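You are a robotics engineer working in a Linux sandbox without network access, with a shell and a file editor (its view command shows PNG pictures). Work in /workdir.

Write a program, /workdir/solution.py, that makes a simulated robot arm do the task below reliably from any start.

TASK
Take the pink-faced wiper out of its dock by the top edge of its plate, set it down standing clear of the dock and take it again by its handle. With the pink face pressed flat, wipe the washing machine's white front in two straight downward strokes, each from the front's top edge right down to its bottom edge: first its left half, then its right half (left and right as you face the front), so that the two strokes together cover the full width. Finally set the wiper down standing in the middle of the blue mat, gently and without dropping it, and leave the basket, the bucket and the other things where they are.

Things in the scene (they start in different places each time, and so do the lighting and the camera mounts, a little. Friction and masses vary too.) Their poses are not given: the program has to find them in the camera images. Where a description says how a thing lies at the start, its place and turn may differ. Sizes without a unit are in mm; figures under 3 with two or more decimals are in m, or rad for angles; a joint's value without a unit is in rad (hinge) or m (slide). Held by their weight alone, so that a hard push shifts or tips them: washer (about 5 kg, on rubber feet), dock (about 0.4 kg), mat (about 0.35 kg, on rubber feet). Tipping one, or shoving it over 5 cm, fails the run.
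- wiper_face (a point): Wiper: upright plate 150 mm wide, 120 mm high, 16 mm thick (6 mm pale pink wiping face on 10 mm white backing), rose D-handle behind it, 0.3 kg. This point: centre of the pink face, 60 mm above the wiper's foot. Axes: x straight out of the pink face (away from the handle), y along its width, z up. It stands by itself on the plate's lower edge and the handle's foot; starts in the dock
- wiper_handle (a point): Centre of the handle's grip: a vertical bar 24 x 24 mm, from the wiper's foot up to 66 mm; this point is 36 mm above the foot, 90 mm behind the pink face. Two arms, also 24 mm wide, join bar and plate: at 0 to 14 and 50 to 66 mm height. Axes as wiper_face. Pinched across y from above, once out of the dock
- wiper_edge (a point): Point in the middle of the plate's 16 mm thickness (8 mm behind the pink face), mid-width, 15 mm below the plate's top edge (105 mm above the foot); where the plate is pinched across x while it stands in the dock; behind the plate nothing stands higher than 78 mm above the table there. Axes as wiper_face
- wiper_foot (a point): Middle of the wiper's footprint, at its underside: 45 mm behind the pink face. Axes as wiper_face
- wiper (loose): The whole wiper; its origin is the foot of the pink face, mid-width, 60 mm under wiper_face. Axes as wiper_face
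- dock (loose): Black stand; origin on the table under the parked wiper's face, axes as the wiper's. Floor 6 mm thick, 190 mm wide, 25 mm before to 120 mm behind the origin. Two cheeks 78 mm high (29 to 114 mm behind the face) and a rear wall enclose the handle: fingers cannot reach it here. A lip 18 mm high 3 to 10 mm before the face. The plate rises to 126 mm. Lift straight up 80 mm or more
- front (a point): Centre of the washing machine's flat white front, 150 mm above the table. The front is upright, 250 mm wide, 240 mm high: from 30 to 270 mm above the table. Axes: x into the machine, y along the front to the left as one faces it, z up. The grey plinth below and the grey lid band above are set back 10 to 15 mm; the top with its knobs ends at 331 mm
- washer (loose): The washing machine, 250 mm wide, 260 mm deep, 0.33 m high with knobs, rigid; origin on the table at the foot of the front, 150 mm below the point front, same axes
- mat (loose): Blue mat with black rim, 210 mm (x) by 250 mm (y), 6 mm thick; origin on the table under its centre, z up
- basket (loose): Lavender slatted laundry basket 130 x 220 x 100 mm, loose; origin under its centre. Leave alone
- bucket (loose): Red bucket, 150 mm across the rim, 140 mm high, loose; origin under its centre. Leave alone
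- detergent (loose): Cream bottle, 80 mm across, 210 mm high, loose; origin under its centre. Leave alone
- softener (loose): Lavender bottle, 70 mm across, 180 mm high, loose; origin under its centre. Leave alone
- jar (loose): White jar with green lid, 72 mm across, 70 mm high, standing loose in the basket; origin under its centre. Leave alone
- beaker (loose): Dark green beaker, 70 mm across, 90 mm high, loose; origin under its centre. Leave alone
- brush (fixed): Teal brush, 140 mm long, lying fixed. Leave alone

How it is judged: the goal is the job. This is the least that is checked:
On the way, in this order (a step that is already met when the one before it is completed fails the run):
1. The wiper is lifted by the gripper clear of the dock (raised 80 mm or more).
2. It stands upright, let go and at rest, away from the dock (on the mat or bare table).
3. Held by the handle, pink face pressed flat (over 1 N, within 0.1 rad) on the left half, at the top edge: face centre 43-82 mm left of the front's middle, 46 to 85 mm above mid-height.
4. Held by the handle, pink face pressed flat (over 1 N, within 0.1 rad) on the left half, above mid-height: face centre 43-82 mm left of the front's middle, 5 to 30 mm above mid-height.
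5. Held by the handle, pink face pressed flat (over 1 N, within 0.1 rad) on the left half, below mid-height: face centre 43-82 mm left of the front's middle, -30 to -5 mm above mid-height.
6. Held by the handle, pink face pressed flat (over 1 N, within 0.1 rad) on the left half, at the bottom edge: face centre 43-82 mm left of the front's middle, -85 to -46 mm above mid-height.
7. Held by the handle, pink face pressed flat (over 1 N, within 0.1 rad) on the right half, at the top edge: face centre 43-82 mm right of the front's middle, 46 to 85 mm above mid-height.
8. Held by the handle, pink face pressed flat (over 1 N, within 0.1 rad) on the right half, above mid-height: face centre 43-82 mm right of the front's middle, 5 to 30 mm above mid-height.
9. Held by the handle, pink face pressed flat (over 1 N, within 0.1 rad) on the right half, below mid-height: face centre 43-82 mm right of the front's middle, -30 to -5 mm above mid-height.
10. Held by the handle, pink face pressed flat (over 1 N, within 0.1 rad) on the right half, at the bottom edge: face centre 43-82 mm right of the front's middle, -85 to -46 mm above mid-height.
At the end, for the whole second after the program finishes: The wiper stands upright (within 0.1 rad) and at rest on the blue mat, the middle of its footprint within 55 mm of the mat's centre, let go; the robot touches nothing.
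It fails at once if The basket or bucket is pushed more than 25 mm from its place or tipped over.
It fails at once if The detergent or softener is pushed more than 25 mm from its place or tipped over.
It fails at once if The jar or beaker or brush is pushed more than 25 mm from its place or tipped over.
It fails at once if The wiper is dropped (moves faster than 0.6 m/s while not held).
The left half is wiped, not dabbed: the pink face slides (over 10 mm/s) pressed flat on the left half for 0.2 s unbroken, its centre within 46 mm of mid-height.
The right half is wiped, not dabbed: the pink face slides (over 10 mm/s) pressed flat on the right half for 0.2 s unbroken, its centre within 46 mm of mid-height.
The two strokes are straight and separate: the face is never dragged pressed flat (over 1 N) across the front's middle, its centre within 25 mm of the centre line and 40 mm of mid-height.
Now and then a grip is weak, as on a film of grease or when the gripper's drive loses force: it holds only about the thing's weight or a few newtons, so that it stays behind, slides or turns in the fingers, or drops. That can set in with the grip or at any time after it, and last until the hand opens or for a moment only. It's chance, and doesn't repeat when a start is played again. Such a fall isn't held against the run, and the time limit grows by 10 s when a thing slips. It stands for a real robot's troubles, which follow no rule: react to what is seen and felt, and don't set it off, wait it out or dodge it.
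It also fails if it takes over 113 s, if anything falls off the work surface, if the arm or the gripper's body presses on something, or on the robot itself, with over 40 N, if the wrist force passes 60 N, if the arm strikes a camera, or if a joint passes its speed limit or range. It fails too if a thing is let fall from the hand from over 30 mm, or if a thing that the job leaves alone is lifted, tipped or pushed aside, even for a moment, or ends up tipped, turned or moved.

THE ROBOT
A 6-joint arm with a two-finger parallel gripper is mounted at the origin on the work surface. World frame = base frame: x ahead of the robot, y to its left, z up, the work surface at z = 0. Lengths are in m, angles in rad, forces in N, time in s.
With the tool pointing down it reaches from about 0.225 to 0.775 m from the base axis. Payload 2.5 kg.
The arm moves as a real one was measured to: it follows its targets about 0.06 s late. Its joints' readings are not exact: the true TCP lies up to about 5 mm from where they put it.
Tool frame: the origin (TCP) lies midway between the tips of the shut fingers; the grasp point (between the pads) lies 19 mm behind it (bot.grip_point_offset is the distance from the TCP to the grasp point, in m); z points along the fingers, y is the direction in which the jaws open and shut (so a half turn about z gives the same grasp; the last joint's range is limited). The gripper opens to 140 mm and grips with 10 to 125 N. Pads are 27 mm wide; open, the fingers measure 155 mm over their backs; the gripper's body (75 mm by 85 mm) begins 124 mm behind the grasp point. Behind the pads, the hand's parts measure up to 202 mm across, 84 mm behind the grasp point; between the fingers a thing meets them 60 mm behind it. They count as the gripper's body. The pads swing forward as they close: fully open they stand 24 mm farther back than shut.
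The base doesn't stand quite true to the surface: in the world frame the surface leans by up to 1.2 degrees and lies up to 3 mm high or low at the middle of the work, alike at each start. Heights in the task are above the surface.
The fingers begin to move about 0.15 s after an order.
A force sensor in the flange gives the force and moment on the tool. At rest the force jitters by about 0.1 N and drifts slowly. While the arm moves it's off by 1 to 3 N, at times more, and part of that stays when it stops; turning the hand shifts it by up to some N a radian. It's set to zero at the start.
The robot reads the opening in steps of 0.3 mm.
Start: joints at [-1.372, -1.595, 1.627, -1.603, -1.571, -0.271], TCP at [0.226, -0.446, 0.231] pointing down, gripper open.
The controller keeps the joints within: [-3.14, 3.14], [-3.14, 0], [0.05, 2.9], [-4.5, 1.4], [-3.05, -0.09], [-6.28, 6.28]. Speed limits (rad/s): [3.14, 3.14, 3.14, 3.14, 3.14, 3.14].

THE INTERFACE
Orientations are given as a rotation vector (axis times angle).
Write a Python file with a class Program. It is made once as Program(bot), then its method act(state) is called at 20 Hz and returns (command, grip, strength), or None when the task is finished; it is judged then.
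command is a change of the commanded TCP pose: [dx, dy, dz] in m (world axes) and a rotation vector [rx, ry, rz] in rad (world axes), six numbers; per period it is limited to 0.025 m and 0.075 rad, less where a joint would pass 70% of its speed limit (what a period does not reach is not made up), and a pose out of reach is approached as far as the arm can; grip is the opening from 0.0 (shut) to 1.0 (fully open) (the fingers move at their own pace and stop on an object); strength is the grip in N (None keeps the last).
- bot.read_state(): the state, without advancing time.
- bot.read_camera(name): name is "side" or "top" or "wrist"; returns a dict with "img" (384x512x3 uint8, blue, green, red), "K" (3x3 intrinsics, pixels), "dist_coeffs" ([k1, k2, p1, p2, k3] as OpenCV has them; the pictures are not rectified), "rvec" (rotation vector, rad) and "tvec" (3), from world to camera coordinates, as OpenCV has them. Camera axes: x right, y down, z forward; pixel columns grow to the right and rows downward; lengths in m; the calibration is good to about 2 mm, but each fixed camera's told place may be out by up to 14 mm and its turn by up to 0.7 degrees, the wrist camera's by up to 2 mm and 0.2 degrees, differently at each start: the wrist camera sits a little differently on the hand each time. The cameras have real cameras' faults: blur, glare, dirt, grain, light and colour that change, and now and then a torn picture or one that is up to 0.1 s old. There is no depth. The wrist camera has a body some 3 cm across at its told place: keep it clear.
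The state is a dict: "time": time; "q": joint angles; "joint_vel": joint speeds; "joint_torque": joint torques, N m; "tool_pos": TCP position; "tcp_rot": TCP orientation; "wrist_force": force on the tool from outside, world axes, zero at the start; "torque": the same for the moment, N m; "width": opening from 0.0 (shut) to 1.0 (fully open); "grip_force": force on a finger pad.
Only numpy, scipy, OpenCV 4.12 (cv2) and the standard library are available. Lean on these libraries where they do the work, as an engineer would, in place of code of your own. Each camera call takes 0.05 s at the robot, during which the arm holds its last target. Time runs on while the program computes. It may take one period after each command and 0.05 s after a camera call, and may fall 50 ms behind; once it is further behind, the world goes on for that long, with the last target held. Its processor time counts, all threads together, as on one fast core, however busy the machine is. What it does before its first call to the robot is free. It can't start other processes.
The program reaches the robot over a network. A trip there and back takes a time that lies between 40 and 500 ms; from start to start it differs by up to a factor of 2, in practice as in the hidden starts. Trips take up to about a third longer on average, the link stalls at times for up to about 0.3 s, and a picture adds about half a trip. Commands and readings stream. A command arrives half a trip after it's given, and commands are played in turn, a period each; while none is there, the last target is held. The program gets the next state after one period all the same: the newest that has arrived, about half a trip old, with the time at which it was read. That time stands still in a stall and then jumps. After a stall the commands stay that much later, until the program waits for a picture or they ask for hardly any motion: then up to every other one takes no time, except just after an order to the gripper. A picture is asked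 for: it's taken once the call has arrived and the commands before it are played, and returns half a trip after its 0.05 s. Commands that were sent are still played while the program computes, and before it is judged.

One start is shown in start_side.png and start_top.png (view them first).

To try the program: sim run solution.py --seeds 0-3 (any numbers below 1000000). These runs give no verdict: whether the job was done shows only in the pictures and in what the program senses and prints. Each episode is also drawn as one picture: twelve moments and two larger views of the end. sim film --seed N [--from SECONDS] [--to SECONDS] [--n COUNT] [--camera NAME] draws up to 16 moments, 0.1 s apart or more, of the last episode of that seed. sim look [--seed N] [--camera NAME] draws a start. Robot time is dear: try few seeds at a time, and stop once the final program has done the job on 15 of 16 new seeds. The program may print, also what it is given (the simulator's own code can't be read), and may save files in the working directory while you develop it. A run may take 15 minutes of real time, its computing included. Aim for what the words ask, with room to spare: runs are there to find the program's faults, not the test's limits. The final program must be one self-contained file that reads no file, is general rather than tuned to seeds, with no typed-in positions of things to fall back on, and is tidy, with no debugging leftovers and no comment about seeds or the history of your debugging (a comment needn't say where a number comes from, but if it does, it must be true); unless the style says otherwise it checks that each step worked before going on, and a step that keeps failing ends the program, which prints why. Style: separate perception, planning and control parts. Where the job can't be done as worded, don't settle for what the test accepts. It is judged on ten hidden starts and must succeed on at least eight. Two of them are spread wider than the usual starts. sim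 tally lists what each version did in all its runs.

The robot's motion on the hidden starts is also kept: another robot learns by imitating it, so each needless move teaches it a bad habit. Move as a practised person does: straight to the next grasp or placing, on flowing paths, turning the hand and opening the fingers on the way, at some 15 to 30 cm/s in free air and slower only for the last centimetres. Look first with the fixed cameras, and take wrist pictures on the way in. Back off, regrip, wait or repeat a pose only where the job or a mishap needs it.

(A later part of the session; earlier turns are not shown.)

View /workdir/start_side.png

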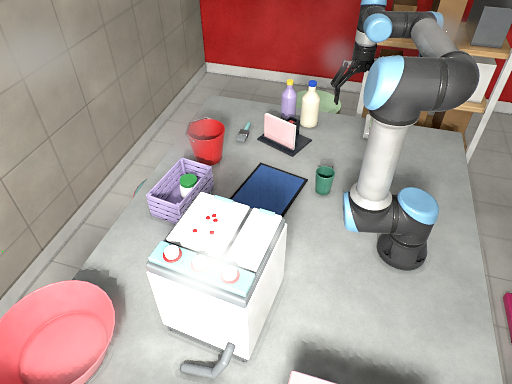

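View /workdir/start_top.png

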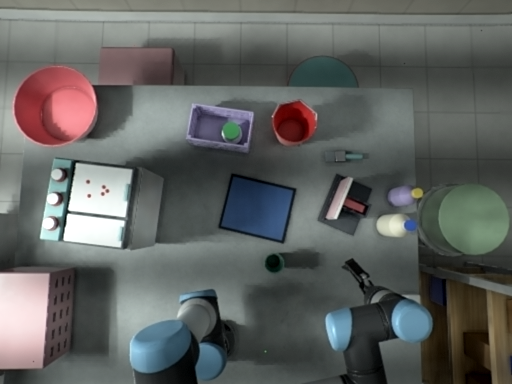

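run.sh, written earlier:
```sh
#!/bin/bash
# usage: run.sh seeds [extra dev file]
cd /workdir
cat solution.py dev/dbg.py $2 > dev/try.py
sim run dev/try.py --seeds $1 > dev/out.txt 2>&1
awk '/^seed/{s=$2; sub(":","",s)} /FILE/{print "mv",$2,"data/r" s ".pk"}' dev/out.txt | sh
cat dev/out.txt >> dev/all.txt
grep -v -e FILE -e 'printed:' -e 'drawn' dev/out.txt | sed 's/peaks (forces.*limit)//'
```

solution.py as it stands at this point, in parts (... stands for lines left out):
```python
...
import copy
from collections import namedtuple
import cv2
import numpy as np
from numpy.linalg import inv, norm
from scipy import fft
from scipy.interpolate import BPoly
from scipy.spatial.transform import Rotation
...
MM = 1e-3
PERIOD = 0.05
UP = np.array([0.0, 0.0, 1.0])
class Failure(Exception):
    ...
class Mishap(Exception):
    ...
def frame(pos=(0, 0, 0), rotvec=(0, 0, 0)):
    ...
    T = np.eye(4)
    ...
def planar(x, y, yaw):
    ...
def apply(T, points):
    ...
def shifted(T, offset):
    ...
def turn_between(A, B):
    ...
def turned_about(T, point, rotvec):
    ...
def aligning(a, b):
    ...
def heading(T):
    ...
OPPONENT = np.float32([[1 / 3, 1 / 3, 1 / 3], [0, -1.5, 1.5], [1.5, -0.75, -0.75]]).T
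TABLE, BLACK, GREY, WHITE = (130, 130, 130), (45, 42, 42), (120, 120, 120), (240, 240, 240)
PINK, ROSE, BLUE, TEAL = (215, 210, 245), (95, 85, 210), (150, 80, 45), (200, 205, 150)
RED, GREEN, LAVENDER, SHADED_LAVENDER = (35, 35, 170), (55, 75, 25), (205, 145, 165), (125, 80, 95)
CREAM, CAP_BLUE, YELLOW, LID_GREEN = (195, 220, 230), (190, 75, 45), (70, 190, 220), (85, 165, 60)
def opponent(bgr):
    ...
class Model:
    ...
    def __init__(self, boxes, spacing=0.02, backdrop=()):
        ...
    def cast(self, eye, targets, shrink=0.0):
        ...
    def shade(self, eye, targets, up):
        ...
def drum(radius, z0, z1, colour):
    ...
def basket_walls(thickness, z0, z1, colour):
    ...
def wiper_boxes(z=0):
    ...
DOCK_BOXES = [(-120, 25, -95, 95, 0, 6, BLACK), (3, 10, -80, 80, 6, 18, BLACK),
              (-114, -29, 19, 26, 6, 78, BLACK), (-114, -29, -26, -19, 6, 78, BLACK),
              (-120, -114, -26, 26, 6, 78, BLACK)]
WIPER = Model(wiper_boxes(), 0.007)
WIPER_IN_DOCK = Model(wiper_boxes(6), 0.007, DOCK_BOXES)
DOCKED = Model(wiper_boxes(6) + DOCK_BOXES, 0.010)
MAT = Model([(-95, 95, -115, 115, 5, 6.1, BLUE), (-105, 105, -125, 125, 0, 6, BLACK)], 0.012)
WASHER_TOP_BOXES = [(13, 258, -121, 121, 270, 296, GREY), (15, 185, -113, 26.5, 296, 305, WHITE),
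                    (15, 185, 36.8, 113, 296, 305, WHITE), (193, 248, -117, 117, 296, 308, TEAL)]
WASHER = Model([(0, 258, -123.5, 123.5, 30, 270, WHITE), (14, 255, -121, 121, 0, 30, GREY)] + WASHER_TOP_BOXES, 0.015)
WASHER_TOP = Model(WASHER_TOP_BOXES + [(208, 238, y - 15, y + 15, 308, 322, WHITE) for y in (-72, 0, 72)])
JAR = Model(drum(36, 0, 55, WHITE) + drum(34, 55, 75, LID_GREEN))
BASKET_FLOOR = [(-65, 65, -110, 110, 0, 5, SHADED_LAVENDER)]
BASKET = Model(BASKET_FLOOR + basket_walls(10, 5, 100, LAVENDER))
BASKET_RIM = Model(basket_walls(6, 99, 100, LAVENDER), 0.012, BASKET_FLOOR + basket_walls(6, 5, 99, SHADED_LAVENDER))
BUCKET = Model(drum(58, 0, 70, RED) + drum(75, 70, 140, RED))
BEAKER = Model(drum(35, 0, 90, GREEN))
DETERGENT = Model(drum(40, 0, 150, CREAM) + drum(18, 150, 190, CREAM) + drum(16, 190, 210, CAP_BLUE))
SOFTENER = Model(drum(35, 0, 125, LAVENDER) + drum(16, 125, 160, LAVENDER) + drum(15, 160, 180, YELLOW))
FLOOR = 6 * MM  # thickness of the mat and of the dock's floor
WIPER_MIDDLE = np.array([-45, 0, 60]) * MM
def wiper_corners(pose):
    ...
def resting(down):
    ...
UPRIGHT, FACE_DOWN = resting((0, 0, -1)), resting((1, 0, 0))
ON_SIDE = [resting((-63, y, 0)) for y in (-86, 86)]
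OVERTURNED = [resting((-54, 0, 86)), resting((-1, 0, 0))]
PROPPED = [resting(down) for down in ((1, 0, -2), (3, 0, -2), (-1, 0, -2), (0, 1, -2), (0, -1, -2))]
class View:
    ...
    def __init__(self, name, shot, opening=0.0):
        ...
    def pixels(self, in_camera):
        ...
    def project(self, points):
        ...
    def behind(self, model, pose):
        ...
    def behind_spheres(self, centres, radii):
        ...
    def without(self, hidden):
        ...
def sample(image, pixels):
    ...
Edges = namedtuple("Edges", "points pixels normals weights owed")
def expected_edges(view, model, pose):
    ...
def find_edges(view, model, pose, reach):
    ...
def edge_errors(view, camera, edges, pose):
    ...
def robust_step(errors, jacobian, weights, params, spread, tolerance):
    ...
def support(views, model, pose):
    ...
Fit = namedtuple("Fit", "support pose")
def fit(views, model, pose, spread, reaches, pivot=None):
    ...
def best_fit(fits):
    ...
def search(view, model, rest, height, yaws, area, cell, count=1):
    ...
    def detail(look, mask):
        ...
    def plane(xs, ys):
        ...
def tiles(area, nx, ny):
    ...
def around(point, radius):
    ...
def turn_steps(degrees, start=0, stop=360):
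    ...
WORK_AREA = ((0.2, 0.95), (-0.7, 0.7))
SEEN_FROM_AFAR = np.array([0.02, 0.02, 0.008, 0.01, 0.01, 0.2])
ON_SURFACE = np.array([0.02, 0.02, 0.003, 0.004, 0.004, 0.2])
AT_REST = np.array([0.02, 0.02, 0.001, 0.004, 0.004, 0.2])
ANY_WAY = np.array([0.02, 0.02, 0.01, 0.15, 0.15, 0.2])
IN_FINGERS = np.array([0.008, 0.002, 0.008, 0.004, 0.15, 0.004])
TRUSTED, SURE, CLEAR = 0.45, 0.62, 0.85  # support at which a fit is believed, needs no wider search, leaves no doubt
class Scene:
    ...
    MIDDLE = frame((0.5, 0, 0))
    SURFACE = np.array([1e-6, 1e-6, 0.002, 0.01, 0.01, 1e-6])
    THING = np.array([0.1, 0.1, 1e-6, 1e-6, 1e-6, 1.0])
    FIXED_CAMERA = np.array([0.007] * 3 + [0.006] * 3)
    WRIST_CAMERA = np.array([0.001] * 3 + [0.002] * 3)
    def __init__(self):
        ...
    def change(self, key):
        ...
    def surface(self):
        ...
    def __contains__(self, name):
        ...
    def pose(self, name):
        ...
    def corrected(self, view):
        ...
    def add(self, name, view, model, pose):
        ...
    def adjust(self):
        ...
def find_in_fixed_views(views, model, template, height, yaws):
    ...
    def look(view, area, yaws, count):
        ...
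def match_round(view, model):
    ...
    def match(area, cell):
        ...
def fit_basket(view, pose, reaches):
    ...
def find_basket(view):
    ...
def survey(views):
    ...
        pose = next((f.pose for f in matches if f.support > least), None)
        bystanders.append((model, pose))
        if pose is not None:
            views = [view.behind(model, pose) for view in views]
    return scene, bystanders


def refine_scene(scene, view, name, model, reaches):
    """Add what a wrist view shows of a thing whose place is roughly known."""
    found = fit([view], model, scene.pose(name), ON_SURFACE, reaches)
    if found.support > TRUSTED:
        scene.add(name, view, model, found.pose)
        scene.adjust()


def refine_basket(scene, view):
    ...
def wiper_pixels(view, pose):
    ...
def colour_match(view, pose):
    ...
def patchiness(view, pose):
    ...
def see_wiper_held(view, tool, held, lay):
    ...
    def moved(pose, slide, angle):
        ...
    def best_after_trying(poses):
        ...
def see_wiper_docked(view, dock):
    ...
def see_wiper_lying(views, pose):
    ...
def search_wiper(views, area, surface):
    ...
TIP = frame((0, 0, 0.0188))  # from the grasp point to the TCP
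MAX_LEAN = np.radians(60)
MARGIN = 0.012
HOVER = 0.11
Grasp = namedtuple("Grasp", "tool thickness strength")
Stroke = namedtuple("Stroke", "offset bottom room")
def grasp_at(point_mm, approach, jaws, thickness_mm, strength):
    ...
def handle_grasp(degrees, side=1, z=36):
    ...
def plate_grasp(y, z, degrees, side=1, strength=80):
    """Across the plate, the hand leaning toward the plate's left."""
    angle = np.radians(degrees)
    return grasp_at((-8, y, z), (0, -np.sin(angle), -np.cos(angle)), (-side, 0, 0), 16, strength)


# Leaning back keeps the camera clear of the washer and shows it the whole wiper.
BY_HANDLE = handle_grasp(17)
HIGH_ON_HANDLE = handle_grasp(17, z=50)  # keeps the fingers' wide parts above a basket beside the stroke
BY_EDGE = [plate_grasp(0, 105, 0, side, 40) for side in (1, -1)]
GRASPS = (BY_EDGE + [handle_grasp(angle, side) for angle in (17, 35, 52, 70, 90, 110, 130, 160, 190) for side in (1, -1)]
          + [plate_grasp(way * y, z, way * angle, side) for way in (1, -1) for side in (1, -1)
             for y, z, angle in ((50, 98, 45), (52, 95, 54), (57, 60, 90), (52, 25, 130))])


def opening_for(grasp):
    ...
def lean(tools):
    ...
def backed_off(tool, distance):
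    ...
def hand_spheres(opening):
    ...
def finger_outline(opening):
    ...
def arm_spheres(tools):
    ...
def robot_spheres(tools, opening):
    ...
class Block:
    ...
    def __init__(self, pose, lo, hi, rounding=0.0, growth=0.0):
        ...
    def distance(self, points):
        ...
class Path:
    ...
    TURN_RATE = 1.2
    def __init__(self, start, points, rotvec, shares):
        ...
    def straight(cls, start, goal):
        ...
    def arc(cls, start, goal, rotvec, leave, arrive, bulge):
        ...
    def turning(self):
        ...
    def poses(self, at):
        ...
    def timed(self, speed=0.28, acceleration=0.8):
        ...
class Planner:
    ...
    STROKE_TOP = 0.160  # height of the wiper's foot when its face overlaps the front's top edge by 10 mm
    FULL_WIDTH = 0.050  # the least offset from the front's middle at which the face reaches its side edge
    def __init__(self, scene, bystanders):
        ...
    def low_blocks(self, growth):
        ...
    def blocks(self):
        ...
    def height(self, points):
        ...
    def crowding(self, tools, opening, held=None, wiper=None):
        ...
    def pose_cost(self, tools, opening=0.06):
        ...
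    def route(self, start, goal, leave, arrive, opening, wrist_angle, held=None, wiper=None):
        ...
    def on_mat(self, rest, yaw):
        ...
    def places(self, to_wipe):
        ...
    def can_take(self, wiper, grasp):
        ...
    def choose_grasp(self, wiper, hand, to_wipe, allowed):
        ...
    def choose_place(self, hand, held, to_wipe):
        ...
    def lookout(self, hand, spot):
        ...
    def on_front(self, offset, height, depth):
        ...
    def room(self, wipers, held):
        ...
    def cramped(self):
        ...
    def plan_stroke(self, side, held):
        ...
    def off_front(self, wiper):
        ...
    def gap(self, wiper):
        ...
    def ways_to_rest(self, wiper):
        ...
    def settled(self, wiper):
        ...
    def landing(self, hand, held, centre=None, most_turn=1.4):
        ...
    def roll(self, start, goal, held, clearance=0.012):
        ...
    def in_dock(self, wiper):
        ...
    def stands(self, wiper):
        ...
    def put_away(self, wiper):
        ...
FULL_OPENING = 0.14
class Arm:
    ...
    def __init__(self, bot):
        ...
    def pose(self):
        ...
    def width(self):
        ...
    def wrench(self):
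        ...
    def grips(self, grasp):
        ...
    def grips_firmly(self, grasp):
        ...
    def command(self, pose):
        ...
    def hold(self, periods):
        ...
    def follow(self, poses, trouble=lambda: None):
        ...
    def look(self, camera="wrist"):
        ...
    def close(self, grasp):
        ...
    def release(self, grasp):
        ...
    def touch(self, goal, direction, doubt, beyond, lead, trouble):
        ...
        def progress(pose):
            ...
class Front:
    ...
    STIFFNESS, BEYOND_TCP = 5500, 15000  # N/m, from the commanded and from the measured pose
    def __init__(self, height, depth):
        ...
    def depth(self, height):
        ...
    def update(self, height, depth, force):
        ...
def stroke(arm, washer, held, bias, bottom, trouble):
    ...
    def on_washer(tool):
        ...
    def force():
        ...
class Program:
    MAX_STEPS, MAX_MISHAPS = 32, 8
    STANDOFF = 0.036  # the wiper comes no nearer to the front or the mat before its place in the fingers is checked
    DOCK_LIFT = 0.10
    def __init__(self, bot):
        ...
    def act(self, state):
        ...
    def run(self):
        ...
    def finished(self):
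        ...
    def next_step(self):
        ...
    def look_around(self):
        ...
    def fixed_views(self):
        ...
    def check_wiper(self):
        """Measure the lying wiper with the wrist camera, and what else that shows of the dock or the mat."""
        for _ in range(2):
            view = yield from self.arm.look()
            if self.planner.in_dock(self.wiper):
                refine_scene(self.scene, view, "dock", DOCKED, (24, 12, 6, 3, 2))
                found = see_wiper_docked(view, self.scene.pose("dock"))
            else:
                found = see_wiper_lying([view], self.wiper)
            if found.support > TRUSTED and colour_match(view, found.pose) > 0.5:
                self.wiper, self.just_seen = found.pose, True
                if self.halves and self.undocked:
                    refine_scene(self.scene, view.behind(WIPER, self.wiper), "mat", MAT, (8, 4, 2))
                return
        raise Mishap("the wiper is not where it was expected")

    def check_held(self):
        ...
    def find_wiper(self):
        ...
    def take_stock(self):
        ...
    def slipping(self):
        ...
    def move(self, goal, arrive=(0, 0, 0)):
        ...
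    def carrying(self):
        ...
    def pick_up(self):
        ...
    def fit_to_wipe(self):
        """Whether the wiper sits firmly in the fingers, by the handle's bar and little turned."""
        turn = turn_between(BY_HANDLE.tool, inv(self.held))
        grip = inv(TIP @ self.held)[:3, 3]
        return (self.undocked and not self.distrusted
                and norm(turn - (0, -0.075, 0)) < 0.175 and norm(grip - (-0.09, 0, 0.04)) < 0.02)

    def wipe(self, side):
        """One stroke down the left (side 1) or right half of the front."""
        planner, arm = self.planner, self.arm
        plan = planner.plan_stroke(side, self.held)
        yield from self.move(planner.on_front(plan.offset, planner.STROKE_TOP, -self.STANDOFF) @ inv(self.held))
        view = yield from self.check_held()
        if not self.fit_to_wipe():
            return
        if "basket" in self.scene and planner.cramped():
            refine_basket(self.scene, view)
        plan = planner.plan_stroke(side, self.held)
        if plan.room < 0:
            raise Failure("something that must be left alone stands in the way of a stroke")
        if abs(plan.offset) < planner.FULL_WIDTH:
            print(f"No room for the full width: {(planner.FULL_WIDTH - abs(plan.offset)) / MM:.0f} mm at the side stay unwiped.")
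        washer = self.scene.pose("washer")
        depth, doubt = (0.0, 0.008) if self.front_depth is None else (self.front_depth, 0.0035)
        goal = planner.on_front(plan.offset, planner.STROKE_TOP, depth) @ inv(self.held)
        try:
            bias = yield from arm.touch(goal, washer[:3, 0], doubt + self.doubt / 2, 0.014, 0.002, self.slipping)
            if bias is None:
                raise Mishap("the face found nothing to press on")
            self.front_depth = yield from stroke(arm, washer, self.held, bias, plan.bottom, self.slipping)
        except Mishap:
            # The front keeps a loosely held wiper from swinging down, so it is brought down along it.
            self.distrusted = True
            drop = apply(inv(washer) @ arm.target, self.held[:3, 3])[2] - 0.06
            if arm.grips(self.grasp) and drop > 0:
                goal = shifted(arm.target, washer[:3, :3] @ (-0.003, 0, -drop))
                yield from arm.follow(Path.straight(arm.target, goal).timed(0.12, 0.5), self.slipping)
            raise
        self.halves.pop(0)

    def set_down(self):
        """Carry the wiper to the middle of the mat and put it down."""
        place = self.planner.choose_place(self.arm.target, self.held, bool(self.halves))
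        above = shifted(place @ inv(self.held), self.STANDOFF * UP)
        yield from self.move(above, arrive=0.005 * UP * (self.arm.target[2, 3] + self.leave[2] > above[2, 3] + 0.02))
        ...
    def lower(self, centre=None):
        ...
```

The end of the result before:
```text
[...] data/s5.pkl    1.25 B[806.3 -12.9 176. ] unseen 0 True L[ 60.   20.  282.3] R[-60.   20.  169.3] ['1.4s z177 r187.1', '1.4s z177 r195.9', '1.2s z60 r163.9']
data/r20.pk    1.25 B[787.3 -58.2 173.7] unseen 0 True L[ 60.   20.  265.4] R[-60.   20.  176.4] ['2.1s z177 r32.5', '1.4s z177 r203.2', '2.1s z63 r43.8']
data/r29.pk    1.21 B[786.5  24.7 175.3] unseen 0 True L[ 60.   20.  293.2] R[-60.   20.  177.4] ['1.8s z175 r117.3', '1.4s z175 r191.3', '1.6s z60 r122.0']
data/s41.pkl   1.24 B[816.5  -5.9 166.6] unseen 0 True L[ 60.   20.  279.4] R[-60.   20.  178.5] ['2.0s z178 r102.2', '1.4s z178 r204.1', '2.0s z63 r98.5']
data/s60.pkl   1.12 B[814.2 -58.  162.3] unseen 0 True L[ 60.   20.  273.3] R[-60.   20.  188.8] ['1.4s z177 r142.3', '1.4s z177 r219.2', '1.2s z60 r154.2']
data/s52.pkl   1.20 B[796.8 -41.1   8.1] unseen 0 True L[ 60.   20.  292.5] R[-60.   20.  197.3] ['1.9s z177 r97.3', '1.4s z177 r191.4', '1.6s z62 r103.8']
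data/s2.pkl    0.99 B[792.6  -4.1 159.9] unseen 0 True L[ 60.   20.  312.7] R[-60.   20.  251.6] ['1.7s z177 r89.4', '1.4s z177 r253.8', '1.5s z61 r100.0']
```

```bash
cd /workdir && python3 - <<'E'
s=open('solution.py').read()
def rep(a,b):
    global s
    assert s.count(a)==1,(a,s.count(a));s=s.replace(a,b)
rep("handle_grasp(17, z=50)","handle_grasp(17, z=53)")
rep("norm(grip - (-0.09, 0, 0.04)) < 0.02)","norm(grip - (-0.09, 0, 0.042)) < 0.02)")
rep('''            raise
        self.halves.pop(0)
''','''            raise
        self.halves.pop(0)
        if plan.room < 0.015:
            # In a narrow gap the only way known to be clear is back up, just off the front.
            yield from arm.follow(Path.straight(arm.target, shifted(arm.target, -0.004 * washer[:3, 0])).timed())
            self.leave = 0.1 * washer[:3, 2]
''')
open('solution.py','w').write(s)
E
cat >> dev/dbg.py <<'E'
_ps=Planner.plan_stroke
def _ps2(s,side,held):
    r=_ps(s,side,held)
    if r.room<.04: print('plan',np.round(np.array(r)*1e3,1),'basket',_xyz(s.scene.pose('basket')),'washer',_xyz(s.scene.pose('washer')),_s())
    return r
Planner.plan_stroke=_ps2
E
grep -n "refine_scene" solution.py; dev/run.sh 103,57,50,9; sim tally | tail -2
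```

```text
507:def refine_scene(scene, view, name, model, reaches):
1249:                refine_scene(self.scene, view, "dock", DOCKED, (24, 12, 6, 3, 2))
1256:                    refine_scene(self.scene, view.behind(WIPER, self.wiper), "mat", MAT, (8, 4, 2))
1409:        refine_scene(self.scene, view, "mat", MAT, (14, 8, 4, 2))
seed 103: ran (33.69 s, 0.64 s of it while the program computed)
  : {'wrist_N': 15.09, 'joint_speed': 0.43}
    survey [('washer', '(629.7 113.9 0.6 | h108.0 tilt0.2)'), ('dock', '(404.9 -278.8 0.3 | h78.5 tilt0.2)'), ('mat', '(569.1 -91.1 0.6 | h-4.4 tilt0.2)')] unseen 0 16.00 0.99 0.99 0.98 0.92 0.87 0.80
      2.9 wiper (402.2 -304.4 6.8 | h77.7 tilt1.0) 0.82 0.81
      7.3 held (-1.9 2.1 -2.8 | h0.0 tilt1.3) 0.91 0.91 0.92 0.92 0.78
      9.3 touch True at 1.4 mm 0.98
     12.2 wiper (558.7 -73.1 5.4 | h107.9 tilt0.7) 0.93 0.97
     15.4 held (0.4 -1.2 -1.7 | h0.1 tilt0.7) 0.94 0.94 0.94 0.94 0.94
     17.6 touch True at -0.4 mm 9.00 0.69 0.69 0.65 0.61 0.60 0.60
     20.1 stroke depth -0.7 F min 3.5 mean 5.8 max 9.6
    plan [-53.   26.    5.1] basket (811.8 -8.9 -0.6 | h15.8 tilt0.9) washer (633.4 88.3 -2.6 | h107.6 tilt0.9) 
     22.1 held (0.6 -1.2 -2.4 | h0.1 tilt0.7) 0.92 0.92 0.92 0.92 0.92
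    plan [-53.   26.    5.5] basket (811.8 -8.9 -0.6 | h15.8 tilt0.9) washer (633.4 88.3 -2.6 | h107.6 tilt0.9) 9.00 0.62 0.62 0.62 0.61 0.60 0.60
     23.8 touch True at 0.4 mm 
     26.1 stroke depth -0.5 F min 3.5 mean 5.5 max 9.3
     28.9 held (0.8 -1.0 -2.2 | h0.1 tilt0.4) 0.97 0.97 0.97 0.97 0.97 0.96
     30.8 touch True at 1.1 mm 0.95
     32.2 wiper (558.3 -76.3 5.4 | h107.5 tilt0.9) 0.90
    Done: both halves wiped, the wiper stands on the mat.
seed 57: ran (32.91 s, 0.62 s of it while the program computed)
  : {'wrist_N': 20.01, 'joint_speed': 0.45}
    survey [('washer', '(636.1 139.6 0.1 | h92.6 tilt0.4)'), ('dock', '(568.4 -356.5 2.8 | h81.4 tilt0.4)'), ('mat', '(495.5 -123.7 1.3 | h2.9 tilt0.4)')] unseen 0 16.00 1.00 0.97 0.94 0.88 0.80 0.78
      3.2 wiper (561.2 -362.7 11.7 | h81.4 tilt0.8) 0.87 0.87
      7.4 held (0.0 2.7 -2.6 | h0.1 tilt2.1) 0.85 0.84 0.84 0.86 0.86
      8.7 touch True at -1.4 mm 0.95
     11.6 wiper (486.8 -85.1 6.8 | h92.5 tilt0.7) 0.96 0.94
     14.8 held (0.7 -0.3 -1.8 | h-0.0 tilt0.5) 0.94 0.94 0.94 0.94 0.94
     17.3 touch True at 1.2 mm 9.00 0.69 0.69 0.69 0.69 0.57 0.57
     19.5 stroke depth 0.9 F min 4.4 mean 6.9 max 11.0
    plan [-51.   26.    3.1] basket (768.7 -49.2 0.6 | h-4.1 tilt0.9) washer (630.7 132.9 -2.4 | h92.5 tilt0.9) 
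     21.3 held (0.7 -0.3 -2.1 | h-0.1 tilt0.5) 0.92 0.92 0.92 0.92 0.92
    plan [-49.   26.    3.4] basket (767.1 -48.8 0.8 | h-3.5 tilt0.8) washer (629.9 132.9 -2.2 | h92.6 tilt0.8) 9.00 0.64 0.64 0.59 0.59 0.56 0.55
    No room for the full width: 1 mm at the side stay unwiped.
     23.0 touch True at 0.6 mm 
     25.2 stroke depth 1.2 F min 3.8 mean 6.2 max 10.3
     28.2 held (0.9 -0.1 -1.8 | h-0.1 tilt0.4) 0.95 0.95 0.95 0.95 0.95 0.42
     30.1 touch True at 0.6 mm 0.93
     31.5 wiper (486.2 -86.6 6.2 | h92.5 tilt0.8) 0.97
    Done: both halves wiped, the wiper stands on the mat.
seed 50: ran (42.32 s, 0.74 s of it while the program computed)
  : {'wrist_N': 13.66, 'joint_speed': 0.44}
    survey [('washer', '(617.4 224.9 -3.1 | h110.8 tilt0.8)'), ('dock', '(406.0 -373.3 5.3 | h72.1 tilt0.8)'), ('mat', '(523.2 -97.8 1.4 | h0.6 tilt0.8)')] unseen 0 15.00 0.98 0.92 0.91 0.88 0.79 0.78
      2.6 wiper (414.4 -377.4 8.7 | h71.6 tilt1.1) 0.82 0.94
    At 4.4 s: the grip has gone weak.
      4.9 held (-1.7 6.5 -4.6 | h-0.1 tilt3.5) 14.00 0.82 0.82 0.82 0.82 0.82 0.82
      9.9 touch False at 10.2 mm 
     11.4 wiper (414.2 -379.9 8.8 | h71.5 tilt1.4) 0.77 0.91
     16.0 held (-1.3 3.0 -2.2 | h0.2 tilt1.9) 13.00 0.81 0.81 0.81 0.81 0.80 0.68
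     17.8 touch True at -0.3 mm 0.94
     20.7 wiper (519.0 -58.7 6.0 | h110.4 tilt1.0) 0.91 0.95
     24.1 held (1.1 -1.0 -1.8 | h0.0 tilt0.1) 0.95 0.95 0.95 0.95 0.95
     26.4 touch True at 0.4 mm 9.00 0.62 0.60 0.57 0.57 0.57 0.50
     28.7 stroke depth 0.1 F min 4.2 mean 6.3 max 10.0
    plan [-60.   26.    7.5] basket (756.6 10.6 0.2 | h-2.5 tilt1.2) washer (629.0 221.7 -5.0 | h110.7 tilt1.2) 
     30.6 held (0.8 -0.9 -2.3 | h0.0 tilt0.3) 0.95 0.95 0.95 0.95 0.95
    plan [-60.   26.    7.6] basket (756.6 10.6 0.2 | h-2.5 tilt1.2) washer (629.0 221.7 -5.0 | h110.7 tilt1.2) 9.00 0.00 0.00 0.00 0.00 0.00 0.00
     32.2 touch True at 0.6 mm 
     34.4 stroke depth 0.4 F min 3.6 mean 5.4 max 10.1
     37.6 held (1.3 -0.7 -2.1 | h-0.0 tilt0.2) 0.95 0.95 0.95 0.95 0.95 0.26
     39.5 touch True at 1.1 mm 0.92
     40.9 wiper (518.1 -60.5 5.5 | h110.5 tilt1.1) 0.91
    Done: both halves wiped, the wiper stands on the mat.
seed 9: ran (34.63 s, 0.61 s of it while the program computed)
  : {'wrist_N': 17.03, 'joint_speed': 0.46}
    survey [('washer', '(583.5 149.3 -1.1 | h105.5 tilt0.4)'), ('dock', '(583.9 -282.7 1.7 | h92.5 tilt0.4)'), ('mat', '(493.9 -21.1 -0.1 | h14.2 tilt0.4)')] unseen 0 16.00 0.98 0.97 0.91 0.87 0.86 0.79
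      3.6 wiper (578.8 -300.0 10.7 | h92.6 tilt0.9) 0.80 0.85
      8.0 held (-2.3 3.2 -4.8 | h0.1 tilt1.4) 0.92 0.92 0.92 0.92 0.85
     10.2 touch True at 1.4 mm 0.97
     13.2 wiper (479.7 8.1 5.1 | h105.4 tilt0.7) 0.97 0.95
     16.4 held (0.8 -1.1 -1.5 | h0.1 tilt0.4) 0.93 0.93 0.93 0.93 0.93
     19.0 touch True at 0.8 mm 9.00 0.89 0.89 0.89 0.89 0.72 0.72
     21.4 stroke depth 0.5 F min 3.8 mean 6.9 max 12.3
    plan [-60.   20.   19.7] basket (779.1 -0.3 0.9 | h2.6 tilt0.9) washer (581.5 134.7 -2.2 | h105.3 tilt0.9) 
     23.3 held (0.6 -1.0 -2.4 | h0.2 tilt0.6) 0.91 0.91 0.91 0.91 0.91
    plan [-60.   20.   19.5] basket (779.7 -0.0 1.8 | h2.6 tilt0.9) washer (582.1 135.1 -1.7 | h105.3 tilt0.9) 9.00 0.81 0.81 0.81 0.81 0.61 0.59
     25.0 touch True at -0.2 mm 
     27.4 stroke depth 0.1 F min 3.1 mean 5.7 max 9.8
     29.5 held (0.8 -0.9 -2.2 | h0.1 tilt0.4) 0.98 0.98 0.98 0.98 0.98 0.98
     31.6 touch True at 1.4 mm 0.97
     33.2 wiper (478.9 6.1 4.4 | h105.2 tilt0.8) 0.98
    Done: both halves wiped, the wiper stands on the mat.
4 run
version 13, dev/try.py: 4 runs, on seeds 9,50,57,103; peak wrist force 20 N, highest fall 0 mm, largest shift of a thing to be left alone 0 mm
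The program as it stands hasn't run.
```

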